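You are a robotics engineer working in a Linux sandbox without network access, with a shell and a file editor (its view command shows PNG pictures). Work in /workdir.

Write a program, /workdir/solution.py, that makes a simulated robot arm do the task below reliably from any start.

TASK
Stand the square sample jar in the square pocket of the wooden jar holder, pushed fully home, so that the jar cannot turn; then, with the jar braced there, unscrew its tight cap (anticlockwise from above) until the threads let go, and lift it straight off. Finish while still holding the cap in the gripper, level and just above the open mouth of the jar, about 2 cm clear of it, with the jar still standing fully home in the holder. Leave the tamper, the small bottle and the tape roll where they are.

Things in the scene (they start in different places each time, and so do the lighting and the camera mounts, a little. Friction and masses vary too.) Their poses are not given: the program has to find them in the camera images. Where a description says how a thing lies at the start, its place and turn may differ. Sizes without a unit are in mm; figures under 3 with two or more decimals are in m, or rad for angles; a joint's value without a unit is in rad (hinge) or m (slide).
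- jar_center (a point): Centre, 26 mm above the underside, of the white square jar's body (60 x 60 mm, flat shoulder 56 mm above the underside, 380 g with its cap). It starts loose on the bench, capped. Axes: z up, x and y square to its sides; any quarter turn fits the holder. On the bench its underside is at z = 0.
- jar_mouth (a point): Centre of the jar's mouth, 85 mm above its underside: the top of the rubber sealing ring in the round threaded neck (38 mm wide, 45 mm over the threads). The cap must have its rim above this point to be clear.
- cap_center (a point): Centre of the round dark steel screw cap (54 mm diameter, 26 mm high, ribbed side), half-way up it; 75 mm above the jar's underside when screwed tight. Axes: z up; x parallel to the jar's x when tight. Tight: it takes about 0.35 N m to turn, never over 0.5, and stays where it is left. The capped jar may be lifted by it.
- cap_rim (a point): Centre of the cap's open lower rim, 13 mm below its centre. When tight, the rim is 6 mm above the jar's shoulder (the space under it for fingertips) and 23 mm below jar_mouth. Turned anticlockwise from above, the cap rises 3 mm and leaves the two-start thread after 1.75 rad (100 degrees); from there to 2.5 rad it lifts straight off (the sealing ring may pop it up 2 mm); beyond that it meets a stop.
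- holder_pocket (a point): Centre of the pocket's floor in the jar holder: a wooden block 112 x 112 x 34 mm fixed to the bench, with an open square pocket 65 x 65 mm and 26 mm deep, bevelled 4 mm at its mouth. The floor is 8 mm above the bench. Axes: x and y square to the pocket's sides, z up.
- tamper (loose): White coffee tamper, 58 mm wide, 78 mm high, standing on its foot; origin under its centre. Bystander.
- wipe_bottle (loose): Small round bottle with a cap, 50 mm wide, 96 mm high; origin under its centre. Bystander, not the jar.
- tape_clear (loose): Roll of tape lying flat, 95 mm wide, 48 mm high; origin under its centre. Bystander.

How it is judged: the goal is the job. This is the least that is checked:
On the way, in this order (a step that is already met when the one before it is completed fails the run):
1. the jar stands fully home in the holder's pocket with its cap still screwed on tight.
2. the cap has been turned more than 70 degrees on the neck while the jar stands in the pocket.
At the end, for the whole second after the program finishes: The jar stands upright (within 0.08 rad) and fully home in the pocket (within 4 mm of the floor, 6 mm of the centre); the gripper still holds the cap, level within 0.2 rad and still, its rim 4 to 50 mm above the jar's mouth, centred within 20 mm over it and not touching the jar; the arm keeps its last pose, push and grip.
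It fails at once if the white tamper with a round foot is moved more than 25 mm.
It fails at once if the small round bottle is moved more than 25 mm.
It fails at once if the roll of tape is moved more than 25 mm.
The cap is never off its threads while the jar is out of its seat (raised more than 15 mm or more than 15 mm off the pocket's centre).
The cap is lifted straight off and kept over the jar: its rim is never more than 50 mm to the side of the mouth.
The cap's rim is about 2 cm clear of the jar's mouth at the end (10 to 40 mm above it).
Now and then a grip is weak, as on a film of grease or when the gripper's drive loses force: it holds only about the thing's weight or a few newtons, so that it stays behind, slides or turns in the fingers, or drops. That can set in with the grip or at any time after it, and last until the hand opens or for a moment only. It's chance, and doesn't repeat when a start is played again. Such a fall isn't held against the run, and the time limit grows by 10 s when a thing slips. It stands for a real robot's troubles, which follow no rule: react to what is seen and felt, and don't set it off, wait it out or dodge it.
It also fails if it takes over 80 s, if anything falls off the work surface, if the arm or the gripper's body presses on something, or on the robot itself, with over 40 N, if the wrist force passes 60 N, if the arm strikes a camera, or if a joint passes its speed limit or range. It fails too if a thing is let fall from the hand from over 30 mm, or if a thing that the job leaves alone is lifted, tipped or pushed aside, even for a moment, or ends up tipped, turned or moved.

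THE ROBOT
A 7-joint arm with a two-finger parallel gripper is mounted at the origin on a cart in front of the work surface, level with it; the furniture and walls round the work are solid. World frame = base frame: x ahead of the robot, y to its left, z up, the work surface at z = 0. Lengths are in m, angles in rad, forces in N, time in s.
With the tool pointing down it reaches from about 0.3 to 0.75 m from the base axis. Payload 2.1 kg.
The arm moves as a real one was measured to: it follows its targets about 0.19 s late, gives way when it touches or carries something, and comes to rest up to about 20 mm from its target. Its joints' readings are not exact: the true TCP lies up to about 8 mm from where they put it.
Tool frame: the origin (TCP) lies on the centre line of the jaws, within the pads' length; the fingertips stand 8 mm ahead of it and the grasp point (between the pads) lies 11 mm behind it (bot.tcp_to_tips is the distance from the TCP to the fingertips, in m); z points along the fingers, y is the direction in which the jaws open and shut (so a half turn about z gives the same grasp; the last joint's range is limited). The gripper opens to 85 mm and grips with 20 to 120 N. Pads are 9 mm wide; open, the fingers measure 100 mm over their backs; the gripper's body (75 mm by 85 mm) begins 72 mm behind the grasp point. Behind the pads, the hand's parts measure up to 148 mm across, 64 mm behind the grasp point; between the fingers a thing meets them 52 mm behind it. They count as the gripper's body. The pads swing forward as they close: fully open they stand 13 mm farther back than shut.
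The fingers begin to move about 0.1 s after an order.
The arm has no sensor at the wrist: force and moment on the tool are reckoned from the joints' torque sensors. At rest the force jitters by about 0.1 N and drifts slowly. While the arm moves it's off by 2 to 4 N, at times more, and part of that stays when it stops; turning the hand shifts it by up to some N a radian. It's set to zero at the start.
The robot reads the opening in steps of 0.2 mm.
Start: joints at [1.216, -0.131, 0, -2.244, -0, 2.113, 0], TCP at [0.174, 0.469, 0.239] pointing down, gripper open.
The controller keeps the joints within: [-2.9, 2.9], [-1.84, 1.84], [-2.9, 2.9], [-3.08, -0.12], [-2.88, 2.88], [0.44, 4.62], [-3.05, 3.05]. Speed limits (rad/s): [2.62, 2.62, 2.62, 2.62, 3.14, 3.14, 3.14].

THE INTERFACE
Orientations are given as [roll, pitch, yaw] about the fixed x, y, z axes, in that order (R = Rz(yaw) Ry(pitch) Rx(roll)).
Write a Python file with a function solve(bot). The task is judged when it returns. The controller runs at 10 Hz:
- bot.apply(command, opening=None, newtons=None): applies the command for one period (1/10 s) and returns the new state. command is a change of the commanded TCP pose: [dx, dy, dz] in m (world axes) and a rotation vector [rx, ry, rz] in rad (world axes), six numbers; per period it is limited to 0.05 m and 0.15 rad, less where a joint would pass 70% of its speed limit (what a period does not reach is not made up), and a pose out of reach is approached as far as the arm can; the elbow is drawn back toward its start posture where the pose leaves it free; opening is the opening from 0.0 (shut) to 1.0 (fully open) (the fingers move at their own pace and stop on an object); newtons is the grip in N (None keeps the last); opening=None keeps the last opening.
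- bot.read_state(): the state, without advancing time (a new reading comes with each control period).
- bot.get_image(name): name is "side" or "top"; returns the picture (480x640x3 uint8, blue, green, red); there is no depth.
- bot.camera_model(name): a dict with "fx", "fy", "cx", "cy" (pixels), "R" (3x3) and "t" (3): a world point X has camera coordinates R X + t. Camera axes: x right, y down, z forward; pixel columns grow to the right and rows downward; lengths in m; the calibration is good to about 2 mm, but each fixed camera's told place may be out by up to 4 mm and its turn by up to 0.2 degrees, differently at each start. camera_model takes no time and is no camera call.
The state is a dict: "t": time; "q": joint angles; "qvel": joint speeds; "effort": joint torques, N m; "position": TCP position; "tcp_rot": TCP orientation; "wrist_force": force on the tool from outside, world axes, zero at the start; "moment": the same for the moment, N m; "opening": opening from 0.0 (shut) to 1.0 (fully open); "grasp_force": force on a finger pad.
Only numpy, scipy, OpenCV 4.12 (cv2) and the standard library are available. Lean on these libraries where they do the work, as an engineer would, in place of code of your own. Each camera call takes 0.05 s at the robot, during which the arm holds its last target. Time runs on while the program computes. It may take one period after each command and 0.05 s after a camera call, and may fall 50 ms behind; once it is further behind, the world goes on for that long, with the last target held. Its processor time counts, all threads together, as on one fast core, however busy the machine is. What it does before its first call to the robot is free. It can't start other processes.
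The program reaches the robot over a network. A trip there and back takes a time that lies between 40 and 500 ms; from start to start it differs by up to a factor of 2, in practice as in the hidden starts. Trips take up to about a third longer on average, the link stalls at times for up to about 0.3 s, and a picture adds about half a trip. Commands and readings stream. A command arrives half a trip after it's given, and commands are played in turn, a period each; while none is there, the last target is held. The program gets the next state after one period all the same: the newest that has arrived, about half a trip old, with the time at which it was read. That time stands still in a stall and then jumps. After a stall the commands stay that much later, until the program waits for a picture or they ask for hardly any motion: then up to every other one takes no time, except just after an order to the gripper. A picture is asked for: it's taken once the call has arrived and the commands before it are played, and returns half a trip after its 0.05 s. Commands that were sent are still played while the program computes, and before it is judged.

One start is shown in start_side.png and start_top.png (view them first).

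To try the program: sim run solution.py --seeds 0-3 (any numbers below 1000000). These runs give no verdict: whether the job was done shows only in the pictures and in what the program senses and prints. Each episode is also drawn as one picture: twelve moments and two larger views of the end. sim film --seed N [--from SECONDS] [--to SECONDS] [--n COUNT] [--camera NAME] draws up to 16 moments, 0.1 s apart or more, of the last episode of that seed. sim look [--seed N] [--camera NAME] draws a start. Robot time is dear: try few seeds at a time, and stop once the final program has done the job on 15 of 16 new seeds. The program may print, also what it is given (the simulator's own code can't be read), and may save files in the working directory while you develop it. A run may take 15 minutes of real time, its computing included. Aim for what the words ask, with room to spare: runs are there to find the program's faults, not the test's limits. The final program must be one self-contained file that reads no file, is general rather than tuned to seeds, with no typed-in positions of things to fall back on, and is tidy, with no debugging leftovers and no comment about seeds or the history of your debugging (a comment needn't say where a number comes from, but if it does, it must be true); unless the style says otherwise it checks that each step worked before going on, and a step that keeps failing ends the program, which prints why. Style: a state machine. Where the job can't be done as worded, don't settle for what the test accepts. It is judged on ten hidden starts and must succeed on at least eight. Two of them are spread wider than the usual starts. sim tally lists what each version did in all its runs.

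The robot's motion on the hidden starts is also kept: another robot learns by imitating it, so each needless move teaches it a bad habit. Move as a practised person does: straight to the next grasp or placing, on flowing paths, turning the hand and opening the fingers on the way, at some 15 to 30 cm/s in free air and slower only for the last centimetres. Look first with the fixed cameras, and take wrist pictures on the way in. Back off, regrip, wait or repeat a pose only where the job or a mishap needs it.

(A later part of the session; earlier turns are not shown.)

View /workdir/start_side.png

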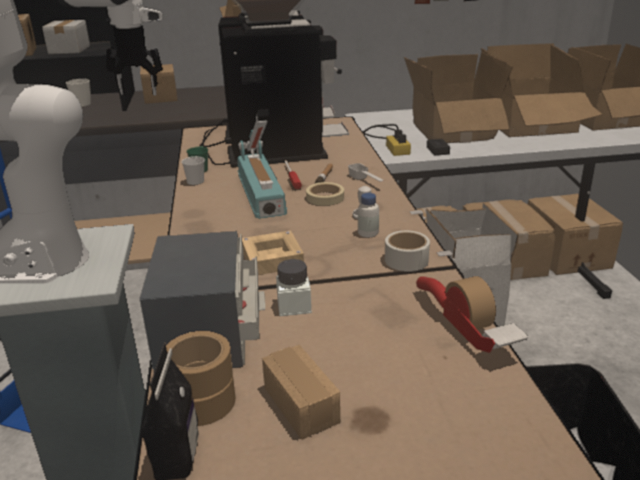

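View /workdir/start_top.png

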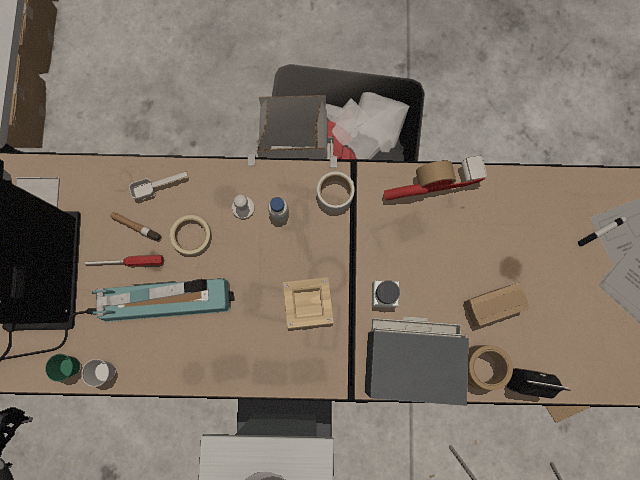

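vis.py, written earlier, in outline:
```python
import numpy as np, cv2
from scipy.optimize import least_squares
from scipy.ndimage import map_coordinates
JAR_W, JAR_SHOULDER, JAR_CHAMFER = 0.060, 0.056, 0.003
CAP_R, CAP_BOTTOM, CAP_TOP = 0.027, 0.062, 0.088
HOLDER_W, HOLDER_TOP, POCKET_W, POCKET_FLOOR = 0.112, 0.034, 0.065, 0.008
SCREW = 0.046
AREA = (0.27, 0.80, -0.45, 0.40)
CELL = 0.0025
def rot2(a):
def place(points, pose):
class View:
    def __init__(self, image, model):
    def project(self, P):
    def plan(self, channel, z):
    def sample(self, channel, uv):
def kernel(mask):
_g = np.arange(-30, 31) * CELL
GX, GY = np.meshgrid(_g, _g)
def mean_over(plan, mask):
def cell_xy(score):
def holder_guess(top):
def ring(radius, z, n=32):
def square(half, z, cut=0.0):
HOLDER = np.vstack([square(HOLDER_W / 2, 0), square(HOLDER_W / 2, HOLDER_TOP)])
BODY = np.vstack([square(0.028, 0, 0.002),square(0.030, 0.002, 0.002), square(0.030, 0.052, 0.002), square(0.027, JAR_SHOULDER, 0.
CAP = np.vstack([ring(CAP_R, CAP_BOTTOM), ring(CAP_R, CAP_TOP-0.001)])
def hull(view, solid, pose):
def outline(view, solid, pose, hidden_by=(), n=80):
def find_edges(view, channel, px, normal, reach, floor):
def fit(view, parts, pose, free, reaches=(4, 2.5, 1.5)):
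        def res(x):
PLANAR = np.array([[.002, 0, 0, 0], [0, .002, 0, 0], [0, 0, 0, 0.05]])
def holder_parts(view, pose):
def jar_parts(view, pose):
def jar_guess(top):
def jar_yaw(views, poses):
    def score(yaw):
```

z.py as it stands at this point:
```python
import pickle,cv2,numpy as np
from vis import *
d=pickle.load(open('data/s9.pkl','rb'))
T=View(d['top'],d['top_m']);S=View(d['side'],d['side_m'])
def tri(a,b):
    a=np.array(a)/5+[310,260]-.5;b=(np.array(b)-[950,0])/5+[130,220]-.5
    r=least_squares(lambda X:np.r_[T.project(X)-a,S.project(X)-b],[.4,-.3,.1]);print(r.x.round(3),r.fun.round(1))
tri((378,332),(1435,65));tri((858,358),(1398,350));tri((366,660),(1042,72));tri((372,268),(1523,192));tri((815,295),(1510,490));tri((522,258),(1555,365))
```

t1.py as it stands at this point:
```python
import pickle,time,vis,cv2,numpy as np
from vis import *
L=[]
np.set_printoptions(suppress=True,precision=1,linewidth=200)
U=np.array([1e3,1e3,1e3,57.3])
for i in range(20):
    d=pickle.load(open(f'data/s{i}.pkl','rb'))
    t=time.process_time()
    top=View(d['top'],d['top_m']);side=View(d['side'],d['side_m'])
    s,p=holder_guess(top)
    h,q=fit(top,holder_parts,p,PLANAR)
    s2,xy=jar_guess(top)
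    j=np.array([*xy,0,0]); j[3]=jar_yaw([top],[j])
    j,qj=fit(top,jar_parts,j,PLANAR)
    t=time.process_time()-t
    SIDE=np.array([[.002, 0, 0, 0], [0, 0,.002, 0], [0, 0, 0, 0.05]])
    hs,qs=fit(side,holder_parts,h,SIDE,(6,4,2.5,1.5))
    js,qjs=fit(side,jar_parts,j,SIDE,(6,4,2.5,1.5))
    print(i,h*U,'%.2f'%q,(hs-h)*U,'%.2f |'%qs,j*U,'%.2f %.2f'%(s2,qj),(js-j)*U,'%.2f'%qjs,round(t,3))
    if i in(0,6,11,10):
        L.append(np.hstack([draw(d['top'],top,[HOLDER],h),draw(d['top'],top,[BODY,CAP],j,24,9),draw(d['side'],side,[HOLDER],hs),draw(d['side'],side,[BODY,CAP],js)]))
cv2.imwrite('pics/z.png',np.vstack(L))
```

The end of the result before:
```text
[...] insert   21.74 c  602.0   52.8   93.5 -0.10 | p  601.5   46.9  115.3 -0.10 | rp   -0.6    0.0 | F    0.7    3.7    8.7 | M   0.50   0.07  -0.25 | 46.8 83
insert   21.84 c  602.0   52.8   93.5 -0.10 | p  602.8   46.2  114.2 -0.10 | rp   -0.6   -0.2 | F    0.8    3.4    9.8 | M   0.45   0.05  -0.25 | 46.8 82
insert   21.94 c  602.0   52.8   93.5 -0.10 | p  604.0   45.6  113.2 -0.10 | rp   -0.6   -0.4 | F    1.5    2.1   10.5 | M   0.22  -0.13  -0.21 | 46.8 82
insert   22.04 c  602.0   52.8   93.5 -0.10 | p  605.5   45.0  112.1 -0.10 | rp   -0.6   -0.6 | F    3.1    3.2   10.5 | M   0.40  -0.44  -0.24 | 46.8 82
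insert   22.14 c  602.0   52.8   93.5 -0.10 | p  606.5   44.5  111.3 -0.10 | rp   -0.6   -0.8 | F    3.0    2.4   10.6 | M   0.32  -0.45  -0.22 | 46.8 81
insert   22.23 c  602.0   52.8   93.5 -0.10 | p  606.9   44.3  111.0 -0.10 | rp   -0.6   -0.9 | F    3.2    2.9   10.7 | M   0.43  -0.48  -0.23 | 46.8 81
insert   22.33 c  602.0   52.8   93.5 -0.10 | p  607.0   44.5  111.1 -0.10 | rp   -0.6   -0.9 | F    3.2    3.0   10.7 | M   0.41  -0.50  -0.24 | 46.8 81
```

```bash
cd /workdir; cat > sp.py <<'E'
import pickle,sys,cv2,numpy as np
from vis import *
log,pics,M,h,j=pickle.load(open(sys.argv[1],'rb'))[:5]
L=[]
for tag,n,im,s in pics[2:]:
    V=View(im,M[n]); u,v=np.round(V.project(s['position']+[0,0,0.0])).astype(int)
    im=cv2.copyMakeBorder(im,100,100,100,100,0)
    c=cv2.resize(im[v+30:v+170,u+45:u+155],None,fx=3.5,fy=3.5,interpolation=cv2.INTER_CUBIC)
    p=(V.project(s['position'])-[u-55,v-70]+.5)*3.5-.5
    cv2.drawMarker(c,tuple(int(x) for x in p),(0,255,0),0,10)
    cv2.putText(c,tag+' %.1f'%s['t'],(5,20),0,.6,(0,255,255),2);L.append(c)
while len(L)%5: L.append(L[0]*0)
cv2.imwrite('pics/z.png',np.vstack([np.hstack(L[i:i+5]) for i in range(0,len(L),5)]))
E
python3 sp.py data/e1_593.pkl
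```

View /workdir/pics/z.png

View /workdir/pics/film_21_4.png

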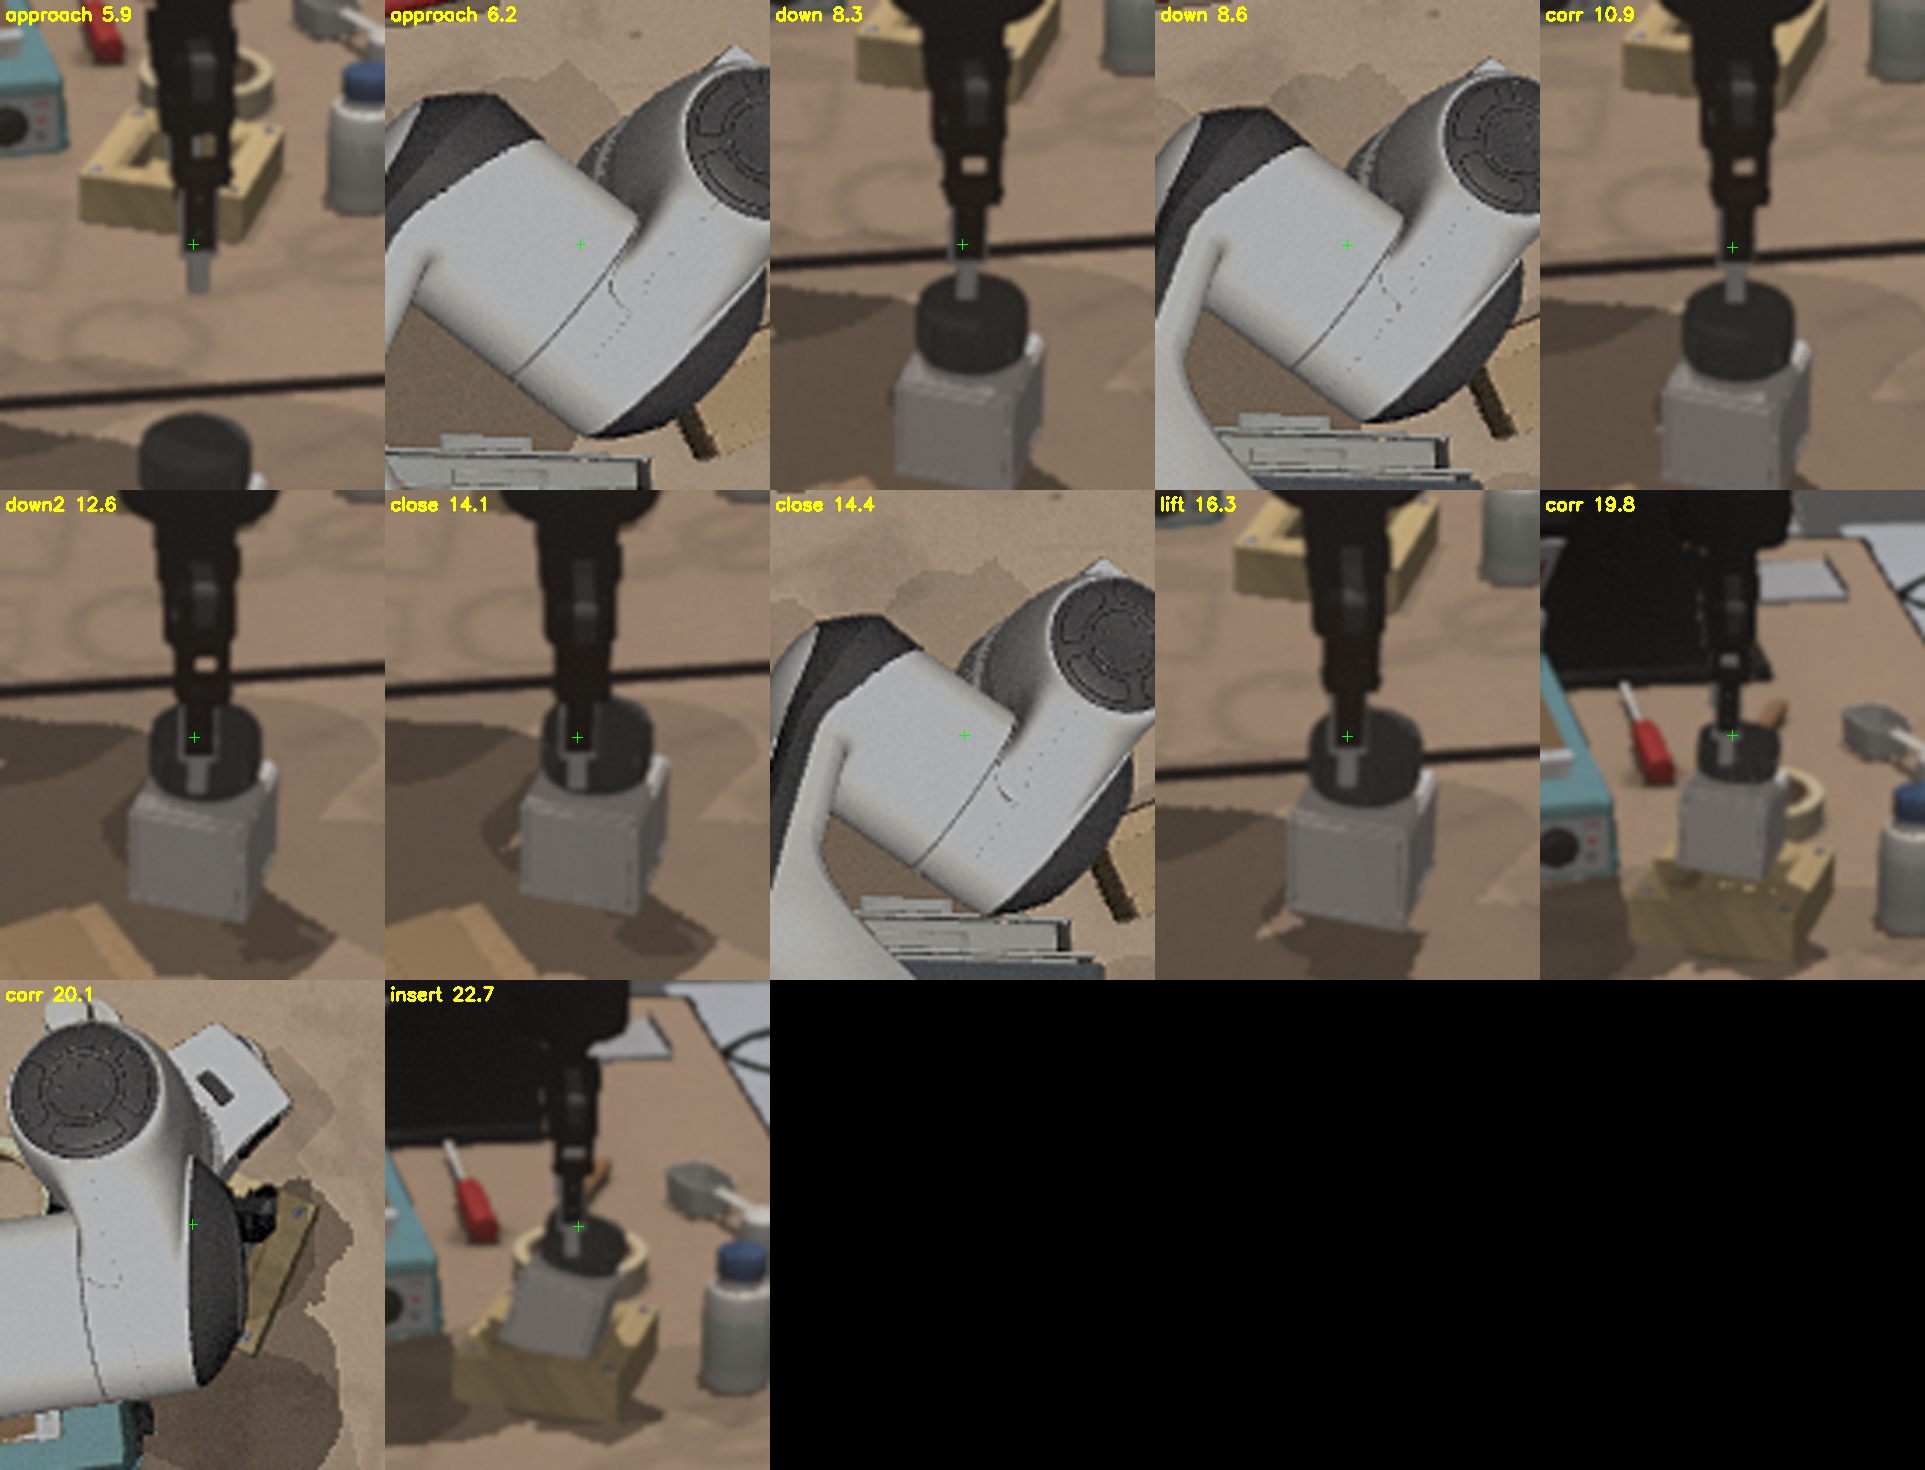

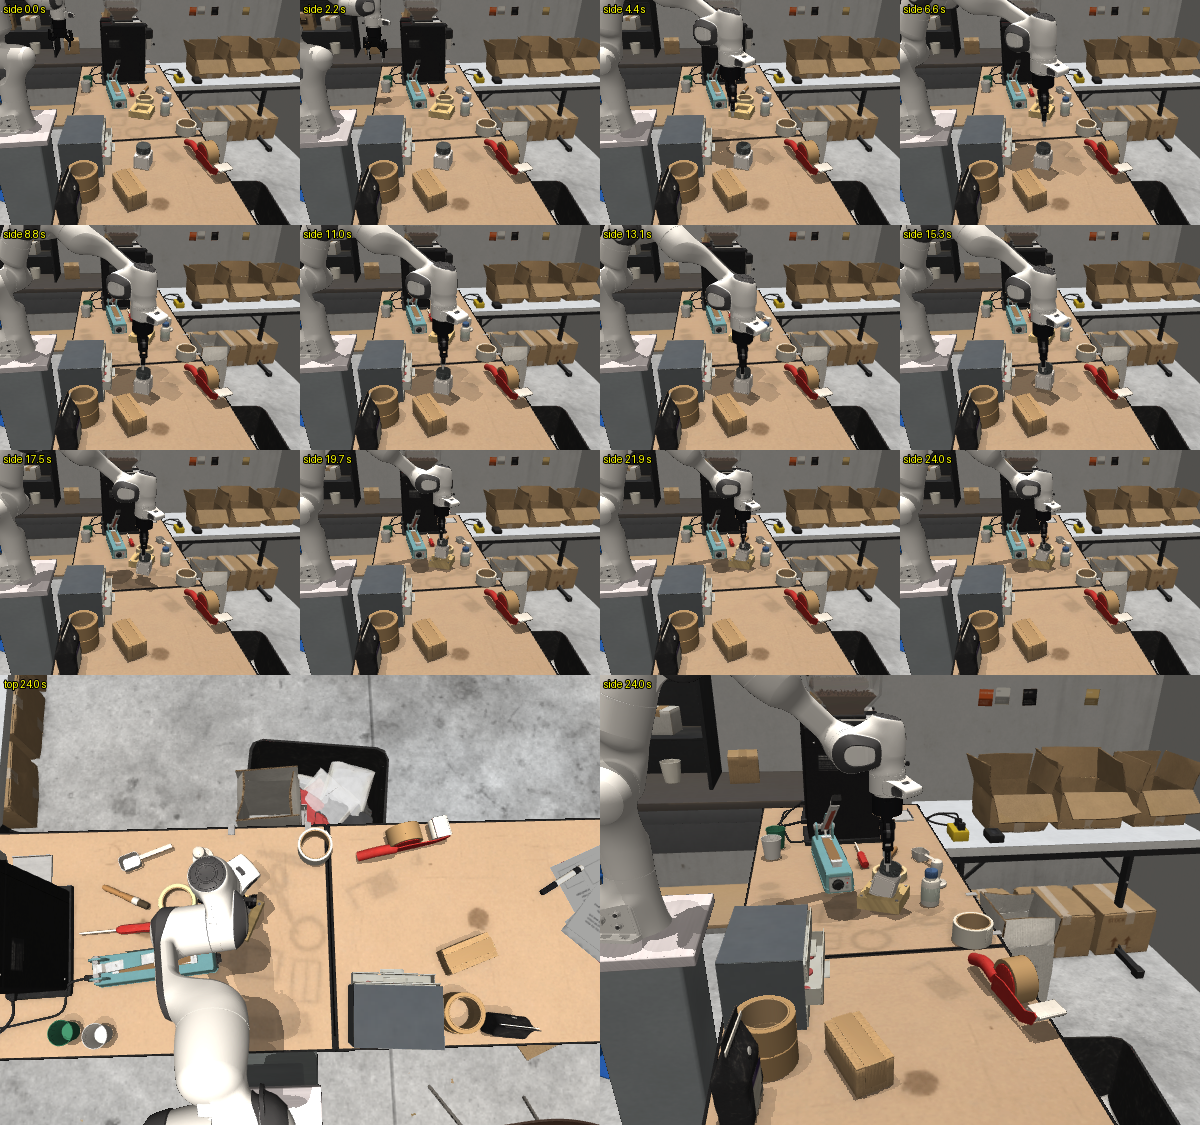

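```bash
cd /workdir; cat > z.py <<'E'
import pickle,sys,cv2,numpy as np
from vis import *
from scipy.spatial.transform import Rotation as Rot
log,pics,M,h,j=pickle.load(open('data/e1_593.pkl','rb'))[:5]
L=[]
for k in (2,4,6,7,8):
    tag,n,im,s=pics[k]
    V=View(im,M[n]);R=Rot.from_euler('xyz',s['tcp_rot']).as_matrix()
    A,B=np.meshgrid(np.arange(-40,40,.2),np.arange(130,-30,-.2))
    side=np.sign(R[:,1]@(V.eye-s['position']))
    P=s['position']+A[...,None]*1e-3*R[:,0]-B[...,None]*1e-3*R[:,2]+side*R[:,1]*(s['opening']*.0425+0.007)
    uv=V.project(P).astype(np.float32)
    c=cv2.remap(im,uv[...,0],uv[...,1],cv2.INTER_CUBIC); c=(255*(c/255.)**.6).astype(np.uint8)
    for b in range(-20,130,10): cv2.putText(c,'- %d'%b,(0,(130-b)*5+4),0,.45,(0,255,255))
    for a in range(-30,40,10): cv2.line(c,(200+a*5,0),(200+a*5,800 if a==0 else 20),(0,255,0))
    L.append(c)
cv2.imwrite('pics/z.png',np.hstack(L))
E
python3 z.py
```

View /workdir/pics/z.png

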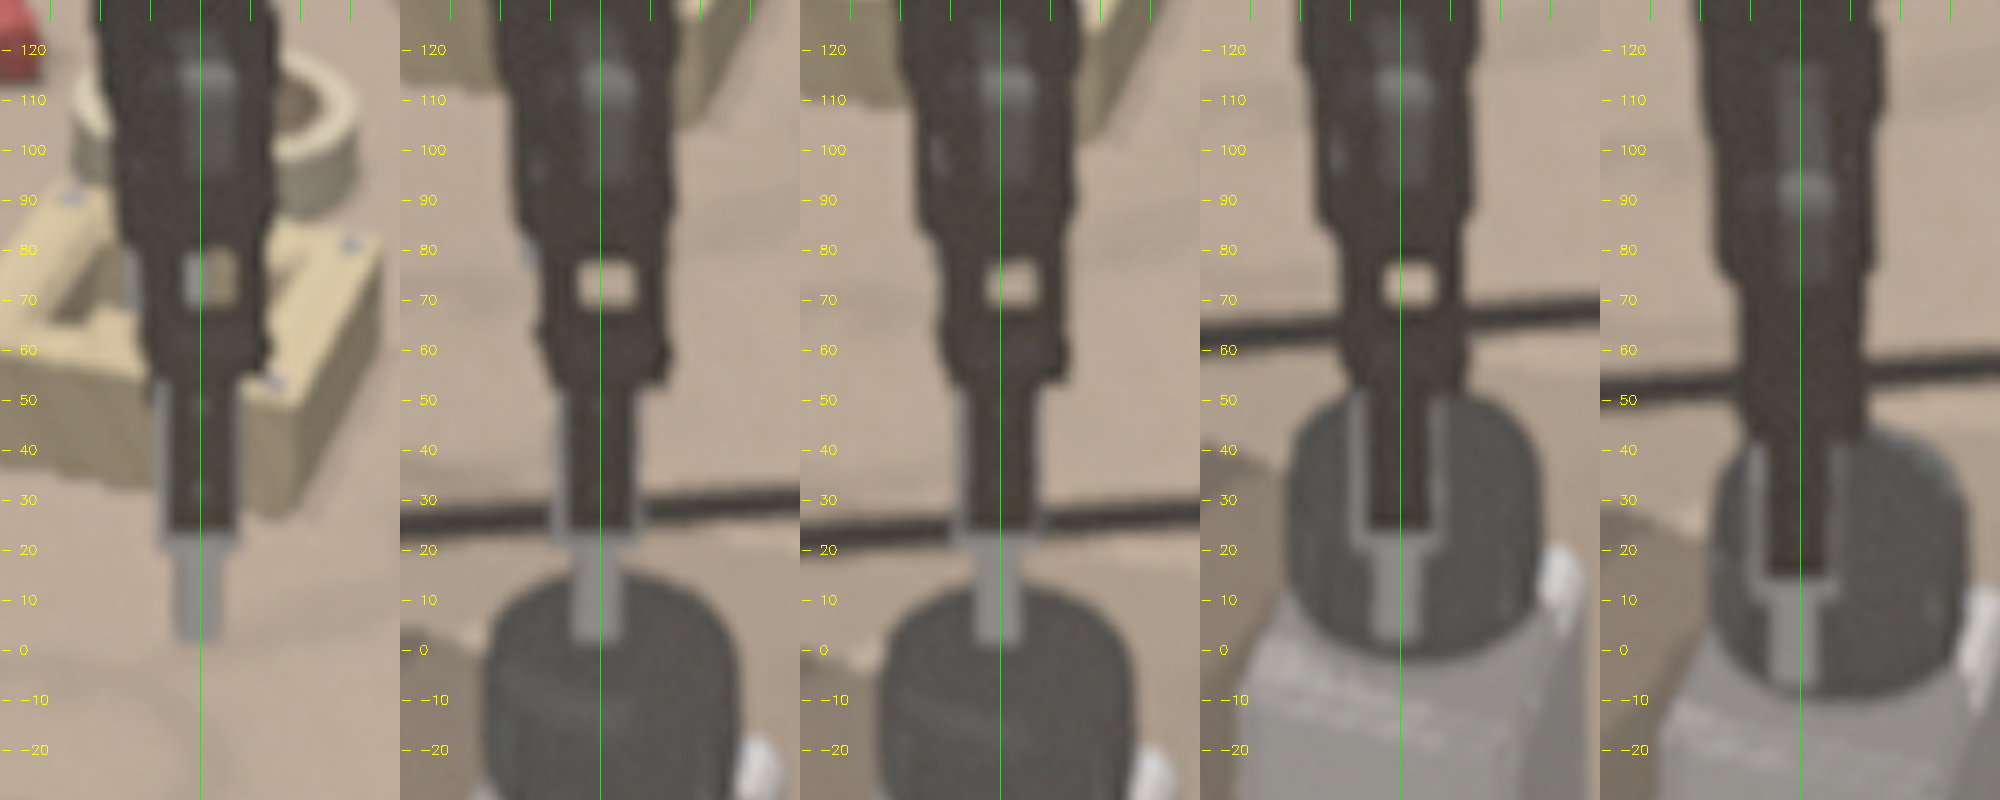

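```bash
cd /workdir; cat > part_vision.py <<'E'
"""Stand the sample jar in its holder, unscrew the cap and hold it over the mouth.

A pose is (x, y, z, yaw) in m and rad; for the jar and the holder it is that of the
middle of the underside.
"""
from collections import deque

import cv2
import numpy as np
from scipy.ndimage import map_coordinates
from scipy.optimize import least_squares
from scipy.spatial.transform import Rotation

cv2.setNumThreads(1)

# ---------------------------------------------------------------- the things

CAP_RADIUS, CAP_RIM, CAP_TOP = 0.027, 0.062, 0.088
JAR_HALF, JAR_SHOULDER, JAR_MOUTH = 0.030, 0.056, 0.085
HOLDER_HALF, HOLDER_TOP, POCKET_FLOOR = 0.056, 0.034, 0.008
QUARTER = np.pi / 2


def ring(radius, z):
    a = np.linspace(0, 2 * np.pi, 32, endpoint=False)
    return np.column_stack([radius * np.cos(a), radius * np.sin(a), np.full(len(a), z)])


def square(half, z, chamfer=0.0):
    return np.array([(sx * a, sy * b, z) for sx in (-1, 1) for sy in (-1, 1)
                     for a, b in {(half, half - chamfer), (half - chamfer, half)}])


HOLDER = np.vstack([square(HOLDER_HALF, 0), square(HOLDER_HALF, HOLDER_TOP)])
BODY = np.vstack([square(JAR_HALF - inset, z, 0.002) for inset, z in
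                  ((0.002, 0), (0, 0.002), (0, JAR_SHOULDER - 0.004), (0.003, JAR_SHOULDER))])
CAP = np.vstack([ring(CAP_RADIUS, CAP_RIM), ring(CAP_RADIUS, CAP_TOP - 0.001)])


def place(points, pose):
    """Points of a thing's own frame, in the world."""
    c, s = np.cos(pose[3]), np.sin(pose[3])
    return points @ np.array([[c, s, 0], [-s, c, 0], [0, 0, 1]]) + pose[:3]


def wrap(angle, period):
    return (angle + period / 2) % period - period / 2


# ---------------------------------------------------------------- seeing

REACH_LOW, REACH_HIGH = np.array([0.27, -0.52]), np.array([0.80, 0.40])  # bench area searched
CELL = 0.0025
KERNEL_X, KERNEL_Y = np.meshgrid(np.arange(-32, 33) * CELL, np.arange(-32, 33) * CELL)
XY_YAW = np.array([[0.002, 0, 0, 0], [0, 0.002, 0, 0], [0, 0, 0, 0.05]])  # what a fit may vary
XZ = np.array([[0.002, 0, 0, 0], [0, 0, 0.002, 0]])


class View:
    """One picture as log brightness and two colour ratios, which shadows do not change."""

    def __init__(self, image, model, shift=(0, 0, 0)):
        self.K = np.array([[model["fx"], 0, model["cx"]], [0, model["fy"], model["cy"]], [0, 0, 1]])
        self.R = np.array(model["R"])
        self.t = np.array(model["t"]) + self.R @ shift
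        self.eye = -self.R.T @ self.t
        b, g, r = cv2.split(np.log(image.astype(np.float32) + 12))
        self.light, self.warm, self.blue = (b + g + r) / 3, r - b, b - g

    def project(self, points):
        p = (points @ self.R.T + self.t) @ self.K.T
        return p[..., :2] / p[..., 2:]

    def hull(self, solid, pose):
        return cv2.convexHull(self.project(place(solid, pose)).astype(np.float32))

    def rectify(self, channel, origin, across, down, size):
        """Resample a channel on the plane origin + column * across + row * down."""
        H = self.K @ np.column_stack([self.R @ across, self.R @ down, self.R @ origin + self.t])
        return cv2.warpPerspective(channel, H, size, flags=cv2.INTER_LINEAR | cv2.WARP_INVERSE_MAP,
                                   borderMode=cv2.BORDER_REPLICATE)

    def plan(self, channel, z):
        """A map of the bench area at height z."""
        size = tuple(int(n) for n in (REACH_HIGH - REACH_LOW) / CELL)
        return self.rectify(channel, [*REACH_LOW, z], [CELL, 0, 0], [0, CELL, 0], size)


def sample(channel, pixels):
    return map_coordinates(channel, [pixels[..., 1], pixels[..., 0]], order=1, mode="nearest")


def contrast(image, inside, outside):
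    """At each place: the image's mean under one mask less its mean under another."""
    kernel = inside / inside.sum() - outside / outside.sum()
    return cv2.filter2D(image, -1, kernel.astype(np.float32), borderType=cv2.BORDER_REPLICATE)


def peaks(score, count):
    """The highest separate peaks of a bench map, as (score, xy)."""
    for _ in range(count):
        _, best, _, cell = cv2.minMaxLoc(score)
        yield best, REACH_LOW + np.array(cell) * CELL
        cv2.circle(score, cell, 16, -1.0, -1)


def outline(view, solid, pose, count, hidden_by=()):
    """Points along a convex solid's silhouette (own frame) and their outward picture normals."""
    corners = view.project(place(solid, pose))
    order = cv2.convexHull(corners.astype(np.float32), returnPoints=False)[:, 0]
    order = np.append(order, order[0])
    edge = np.diff(corners[order], axis=0)
    length = np.linalg.norm(edge, axis=1)
    run = np.append(0, np.cumsum(length))
    at = (np.arange(count) + 0.5) / count * run[-1]
    k = np.searchsorted(run, at) - 1
    share = ((at - run[k]) / length[k])[:, None]
    points = solid[order[k]] * (1 - share) + solid[order[k + 1]] * share
    normals = edge[k, ::-1] * [1, -1] / length[k, None]
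    seen = [all(cv2.pointPolygonTest(h, (u, v), True) < -1.5 for h in hidden_by)
            for u, v in view.project(place(points, pose)).tolist()]
    return points[seen], normals[seen]


def find_edges(channel, pixels, normals, reach, step):
    """Where the channel rises most along each normal, and a weight: 1 for a rise well over `step`."""
    s = np.arange(-reach, reach + 0.01, 0.25)
    line = pixels[:, None] + s[:, None] * normals[:, None]
    n, t = 0.8 * normals[:, None], 0.7 * normals[:, None, ::-1] * [1, -1]
    rise = sum(sample(channel, line + k * t + n) - sample(channel, line + k * t - n) for k in (-1, 1)) / 2
    top = rise.max(axis=1, keepdims=True)
    near = abs(s - s[rise.argmax(axis=1), None]) < 1.3
    mass = np.clip(rise - 0.7 * top, 0, None) * near + 1e-9
    at = (mass * s).sum(axis=1) / mass.sum(axis=1)
    return pixels + at[:, None] * normals, np.clip(top[:, 0] / step - 0.3, 0, 1)


def fit(view, edges, pose, free, reaches=(4, 2.5, 1.5)):
    """Pull a model's edges onto the picture's. Returns the pose and the share of edge matched."""
    for reach in reaches:
        found = [(p, n, *find_edges(channel, view.project(place(p, pose)), n, reach, step))
                 for p, n, channel, step in edges(view, pose)]
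        points, normals, targets, weight = map(np.concatenate, zip(*found))

        def misfit(x):
            return weight * ((view.project(place(points, pose + x @ free)) - targets) * normals).sum(axis=1)

        best = least_squares(misfit, np.zeros(len(free)), loss="cauchy", f_scale=0.4,
                             max_nfev=8, xtol=1e-3, ftol=1e-3)
        pose = pose + best.x @ free
    return pose, np.mean((weight > 0.5) & (abs(best.fun) < 0.7))


def holder_edges(view, pose):
    return [(*outline(view, HOLDER, pose, 120), view.blue, 0.05)]


def jar_edges(view, pose):
    return [(*outline(view, BODY, pose, 80, [view.hull(CAP, pose)]), view.warm, 0.1),
            (*outline(view, CAP, pose, 48), view.light, 0.15)]


def find_holder(top):
    """The square that is yellower than the bench."""
    blue = top.plan(top.blue, HOLDER_TOP)
    wood = np.clip((np.median(blue) - blue) / 0.08, 0, 1)
    guesses = []
    for yaw in np.arange(0, QUARTER, QUARTER / 12):
        u = abs(KERNEL_X * np.cos(yaw) + KERNEL_Y * np.sin(yaw))
        v = abs(KERNEL_Y * np.cos(yaw) - KERNEL_X * np.sin(yaw))
        out = np.maximum(u, v) - HOLDER_HALF
        score = contrast(wood, (out > -0.018) & (out < -0.002),
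                         (out > 0.002) & (out < 0.012) & (np.minimum(u, v) < HOLDER_HALF))
        guesses += [(s, *xy, 0, yaw) for s, xy in peaks(score, 1)]
    return fit(top, holder_edges, np.array(max(guesses)[1:]), XY_YAW)


def find_jar(top, z=0.0):
    """The dark grey disc that has the jar's outline round it, for a jar standing at height z."""
    light, warm = top.plan(top.light, z + CAP_TOP), top.plan(top.warm, z + CAP_TOP)
    steel = np.clip((np.median(warm) - warm) / 0.15, 0, 1) * np.clip((np.median(light) - light) / 0.25, 0, 1)
    r = np.hypot(KERNEL_X, KERNEL_Y) - CAP_RADIUS

    def sharpness(pose):
        points, normals = outline(top, BODY, pose, 60)
        pixels = top.project(place(points, pose))
        rise = sample(top.warm, pixels + 1.5 * normals) - sample(top.warm, pixels - 1.5 * normals)
        return np.clip(rise / 0.15, 0, 1).mean()

    fits = []
    for _, xy in peaks(contrast(steel, r < -0.002, (r > 0.004) & (r < 0.018)), 3):
        turns = [np.array([*xy, z, yaw]) for yaw in np.arange(0, QUARTER, QUARTER / 12)]
        fits.append(fit(top, jar_edges, max(turns, key=sharpness), XY_YAW))
    return max(fits, key=lambda f: f[1])


def find_finger(side, state):
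    """How far the open hand is from where the joints put it, across the line of sight.

    The mark is the black strip, framed in grey, on the back of the nearer finger.
    Returns the offset and the strip's contrast.
    """
    half_width, foot, length, cell, search = 0.0065, 0.027, 0.024, 0.0004, 0.016
    x, y, z = Rotation.from_euler("xyz", state["tcp_rot"]).as_matrix().T
    sight = state["position"] - side.eye
    sight /= np.linalg.norm(sight)
    mark = state["position"] - foot * z - np.sign(y @ sight) * 0.0495 * y
    n, m = round((search + length) / cell), round(search / cell)
    patch = side.rectify(side.light, mark - n * cell * (x + z), cell * x, cell * z, (2 * n + 1, 2 * n + 1))
    a, b = np.meshgrid(*[np.arange(m - n, n - m + 1) * cell] * 2)

    def rise(outward, along):
        return contrast(patch, along & (outward > 0) & (outward < 0.002),
                        along & (outward < 0) & (outward > -0.002))[n - m:n + m + 1, n - m:n + m + 1]

    left, right = (rise(s * a - half_width, b < -0.002) for s in (-1, 1))
    below = rise(b, abs(a) < half_width - 0.002)
    _, _, _, (i, j) = cv2.minMaxLoc(np.cbrt(left.clip(0) * right.clip(0) * below.clip(0)))
    offset = cell * ((i - m) * x + (j - m) * z)
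    return offset - sight * (offset @ sight), min(left[j, i], right[j, i], below[j, i])


def clearance_map(top, jar, holder):
    """Distance from each place on the bench to the nearest thing that is not jar or holder."""
    z = 0.05
    keep = np.ones_like(top.light)
    for solid, pose in ((BODY, jar), (CAP, jar), (HOLDER, holder)):
        cv2.fillConvexPoly(keep, top.hull(solid, pose).round().astype(np.int32), 0.0)
    warm, light = top.plan(top.warm, z), top.plan(top.light, z)
    thing = (abs(warm - np.median(warm)) > 0.13) & (top.plan(cv2.erode(keep, np.ones((5, 5))), z) > 0.5)
    dark = light < np.median(light) - 0.5

    def opened(mask, size):
        return cv2.morphologyEx(mask.astype(np.uint8), cv2.MORPH_OPEN, np.ones((size, size), np.uint8))

    solid = opened(thing & ~dark, 3) | opened(thing, 11)  # thin dark lines are seams in the bench
    return cv2.distanceTransform(1 - solid, cv2.DIST_L2, 5) * CELL


def way_round(clearance, start, end):
    """The straightest bow from start to end (xy) that keeps the carried jar clear of things."""
    s = np.linspace(0, 1, 21)[:, None]
    aside = (end - start)[::-1] * [1, -1]

    def cost(path):
        lack = np.clip(np.sqrt(2) * JAR_HALF + 0.025 - sample(clearance, (path - REACH_LOW) / CELL), 0, None)
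        return np.linalg.norm(np.diff(path, axis=0), axis=1).sum() + 200 * np.mean(lack ** 2)

    return min((start + s * (end - start) + 4 * s * (1 - s) * bow * aside
                for bow in np.linspace(-0.4, 0.4, 33)), key=cost)
E
cat > t1.py <<'E'
import pickle,time,cv2,numpy as np
from part_vision import *
L=[]
np.set_printoptions(suppress=True,precision=1,linewidth=200)
U=np.array([1e3,1e3,1e3,57.3])
for i in range(20):
    d=pickle.load(open(f'data/s{i}.pkl','rb'))
    t=time.process_time()
    top=View(d['top'],d['top_m']);side=View(d['side'],d['side_m'])
    h,q=find_holder(top); j,qj=find_jar(top)
    js,qjs=fit(side,jar_edges,j,XZ,(6,4,2.5,1.5))
    c=clearance_map(top,j,h); p=way_round(c,j[:2],h[:2])
    t=time.process_time()-t
    print(i,h*U,'%.2f |'%q,j*U,'%.2f'%(qj),(js-j)*U,'%.2f'%qjs,round(t,3), sample(c,(p-REACH_LOW)/CELL).min())
    im=cv2.cvtColor(np.clip(c*3000+(c>0)*60,0,255).astype(np.uint8),cv2.COLOR_GRAY2BGR)
    cv2.polylines(im,[((p-REACH_LOW)/CELL).astype(np.int32)],False,(0,0,255));L.append(im)
cv2.imwrite('pics/z.png',np.vstack([np.hstack(L[:7]),np.hstack(L[7:14]),np.hstack(L[13:])]))
log,pics,M,h,j=pickle.load(open('data/e1_593.pkl','rb'))[:5]
for k in (2,4,6,7):
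    tag,n,im,s=pics[k]; t=time.process_time(); o,q=find_finger(View(im,M[n]),s); print(o*1e3,q,time.process_time()-t)
E
python3 t1.py
```

View /workdir/pics/z.png

```text
0 [445.8 -26.8   0.   62.1] 1.00 | [ 639.9 -232.     0.    73.1] 0.78 [-3.7  0.  -0.6  0. ] 0.66 0.108 0.08988858
1 [520.8 -10.3   0.   25.7] 0.99 | [ 575.3 -210.9    0.    16.1] 0.89 [ 6.9  0.  -6.9  0. ] 0.63 0.095 0.1198686
2 [585.2 -32.9   0.   66.5] 1.00 | [ 488.8 -385.8    0.    25. ] 0.89 [-2.4  0.   2.3  0. ] 0.57 0.093 0.0504145
3 [ 500.8 -135.9    0.     4.8] 0.93 | [ 579.5 -348.8    0.     5.9] 1.00 [ 1.1  0.  -1.3  0. ] 0.78 0.089 0.10163349
4 [593.7  52.    0.   65.8] 0.99 | [ 539.2 -384.3    0.    65.3] 1.00 [ 4.5  0.  -3.1  0. ] 0.80 0.091 0.09254803
5 [621.5 -65.2   0.   77.7] 0.97 | [ 508.5 -389.6    0.    74.4] 1.00 [-0.3  0.   1.3  0. ] 0.74 0.088 0.07389713
6 [ 615.7 -106.8    0.    82.9] 0.96 | [ 605.9 -280.1    0.    12.3] 1.00 [0.9 0.  2.5 0. ] 0.79 0.091 0.08418484
7 [ 470.  -127.9    0.    74.2] 0.97 | [ 583.  -275.7    0.    26.3] 1.00 [-4.7  0.  -0.9  0. ] 0.81 0.089 0.09988169
8 [428.6 -90.2   0.   16.5] 1.00 | [ 633.9 -330.7    0.    29.7] 0.99 [ 3.3  0.  -3.8  0. ] 0.71 0.088 0.098711535
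9 [ 487.7 -181.8    0.    15.6] 0.94 | [ 622.  -280.7    0.    49.7] 1.00 [-8.9  0.  -0.2  0. ] 0.89 0.089 0.08167913
10 [ 505.5 -113.1    0.    69.7] 0.97 | [ 511.3 -248.2    0.    68.1] 0.99 [-1.8  0.   1.9  0. ] 0.82 0.089 0.07632549
11 [587.8 -65.8   0.   63. ] 1.00 | [ 512.3 -361.     0.    25.3] 1.00 [5.8 0.  1.5 0. ] 0.63 0.093 0.078043036
12 [585.6 -55.6   0.   71.5] 1.00 | [ 511.8 -407.9    0.    61.8] 1.00 [-2.7  0.  -1.6  0. ] 0.69 0.092 0.08194676
13 [596.  -26.2   0.   76.3] 0.94 | [ 541.6 -220.3    0.    75. ] 0.98 [-3.4  0.   0.6  0. ] 0.63 0.091 0.09123597
14 [627.6  -9.3   0.   20.8] 0.99 | [ 545.4 -240.2    0.    80.4] 0.98 [-0.1  0.  -5.9  0. ] 0.68 0.091 0.109741524
15 [ 577.  -119.4    0.    63.9] 0.98 | [ 515.9 -263.9    0.    83.9] 0.96 [-0.   0.  -2.6  0. ] 0.79 0.091 0.083653085
16 [550.  -96.8   0.   81.3] 1.00 | [ 668.7 -254.6    0.    25. ] 1.00 [ 1.7  0.  -1.6  0. ] 0.69 0.093 0.058728896
17 [588.3 -87.7   0.   82.5] 0.95 | [ 553.5 -380.5    0.    62.5] 1.00 [ 1.2  0.  -6.1  0. ] 0.66 0.091 0.094657384
18 [596.3 -51.7   0.   66. ] 0.99 | [ 643.2 -287.9    0.    57.6] 1.00 [-2.   0.   0.9  0. ] 0.69 0.092 0.06828733
19 [550.9 -13.9   0.   64.9] 1.00 | [ 587.9 -276.2    0.    45.3] 0.96 [-0.9  0.  -5.3  0. ] 0.70 0.092 0.12964237
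[ 0.3 -1.4 -2.5] 0.3965721 0.01148382399999992
[-0.2 -1.4 -2.3] 0.4564327 0.010312993999999964
[ 0.2 -1.4 -2.3] 0.4544453 0.010191563999999875
[-0.6 -1.4 -2.2] 0.35134006 0.010519293999999846
```

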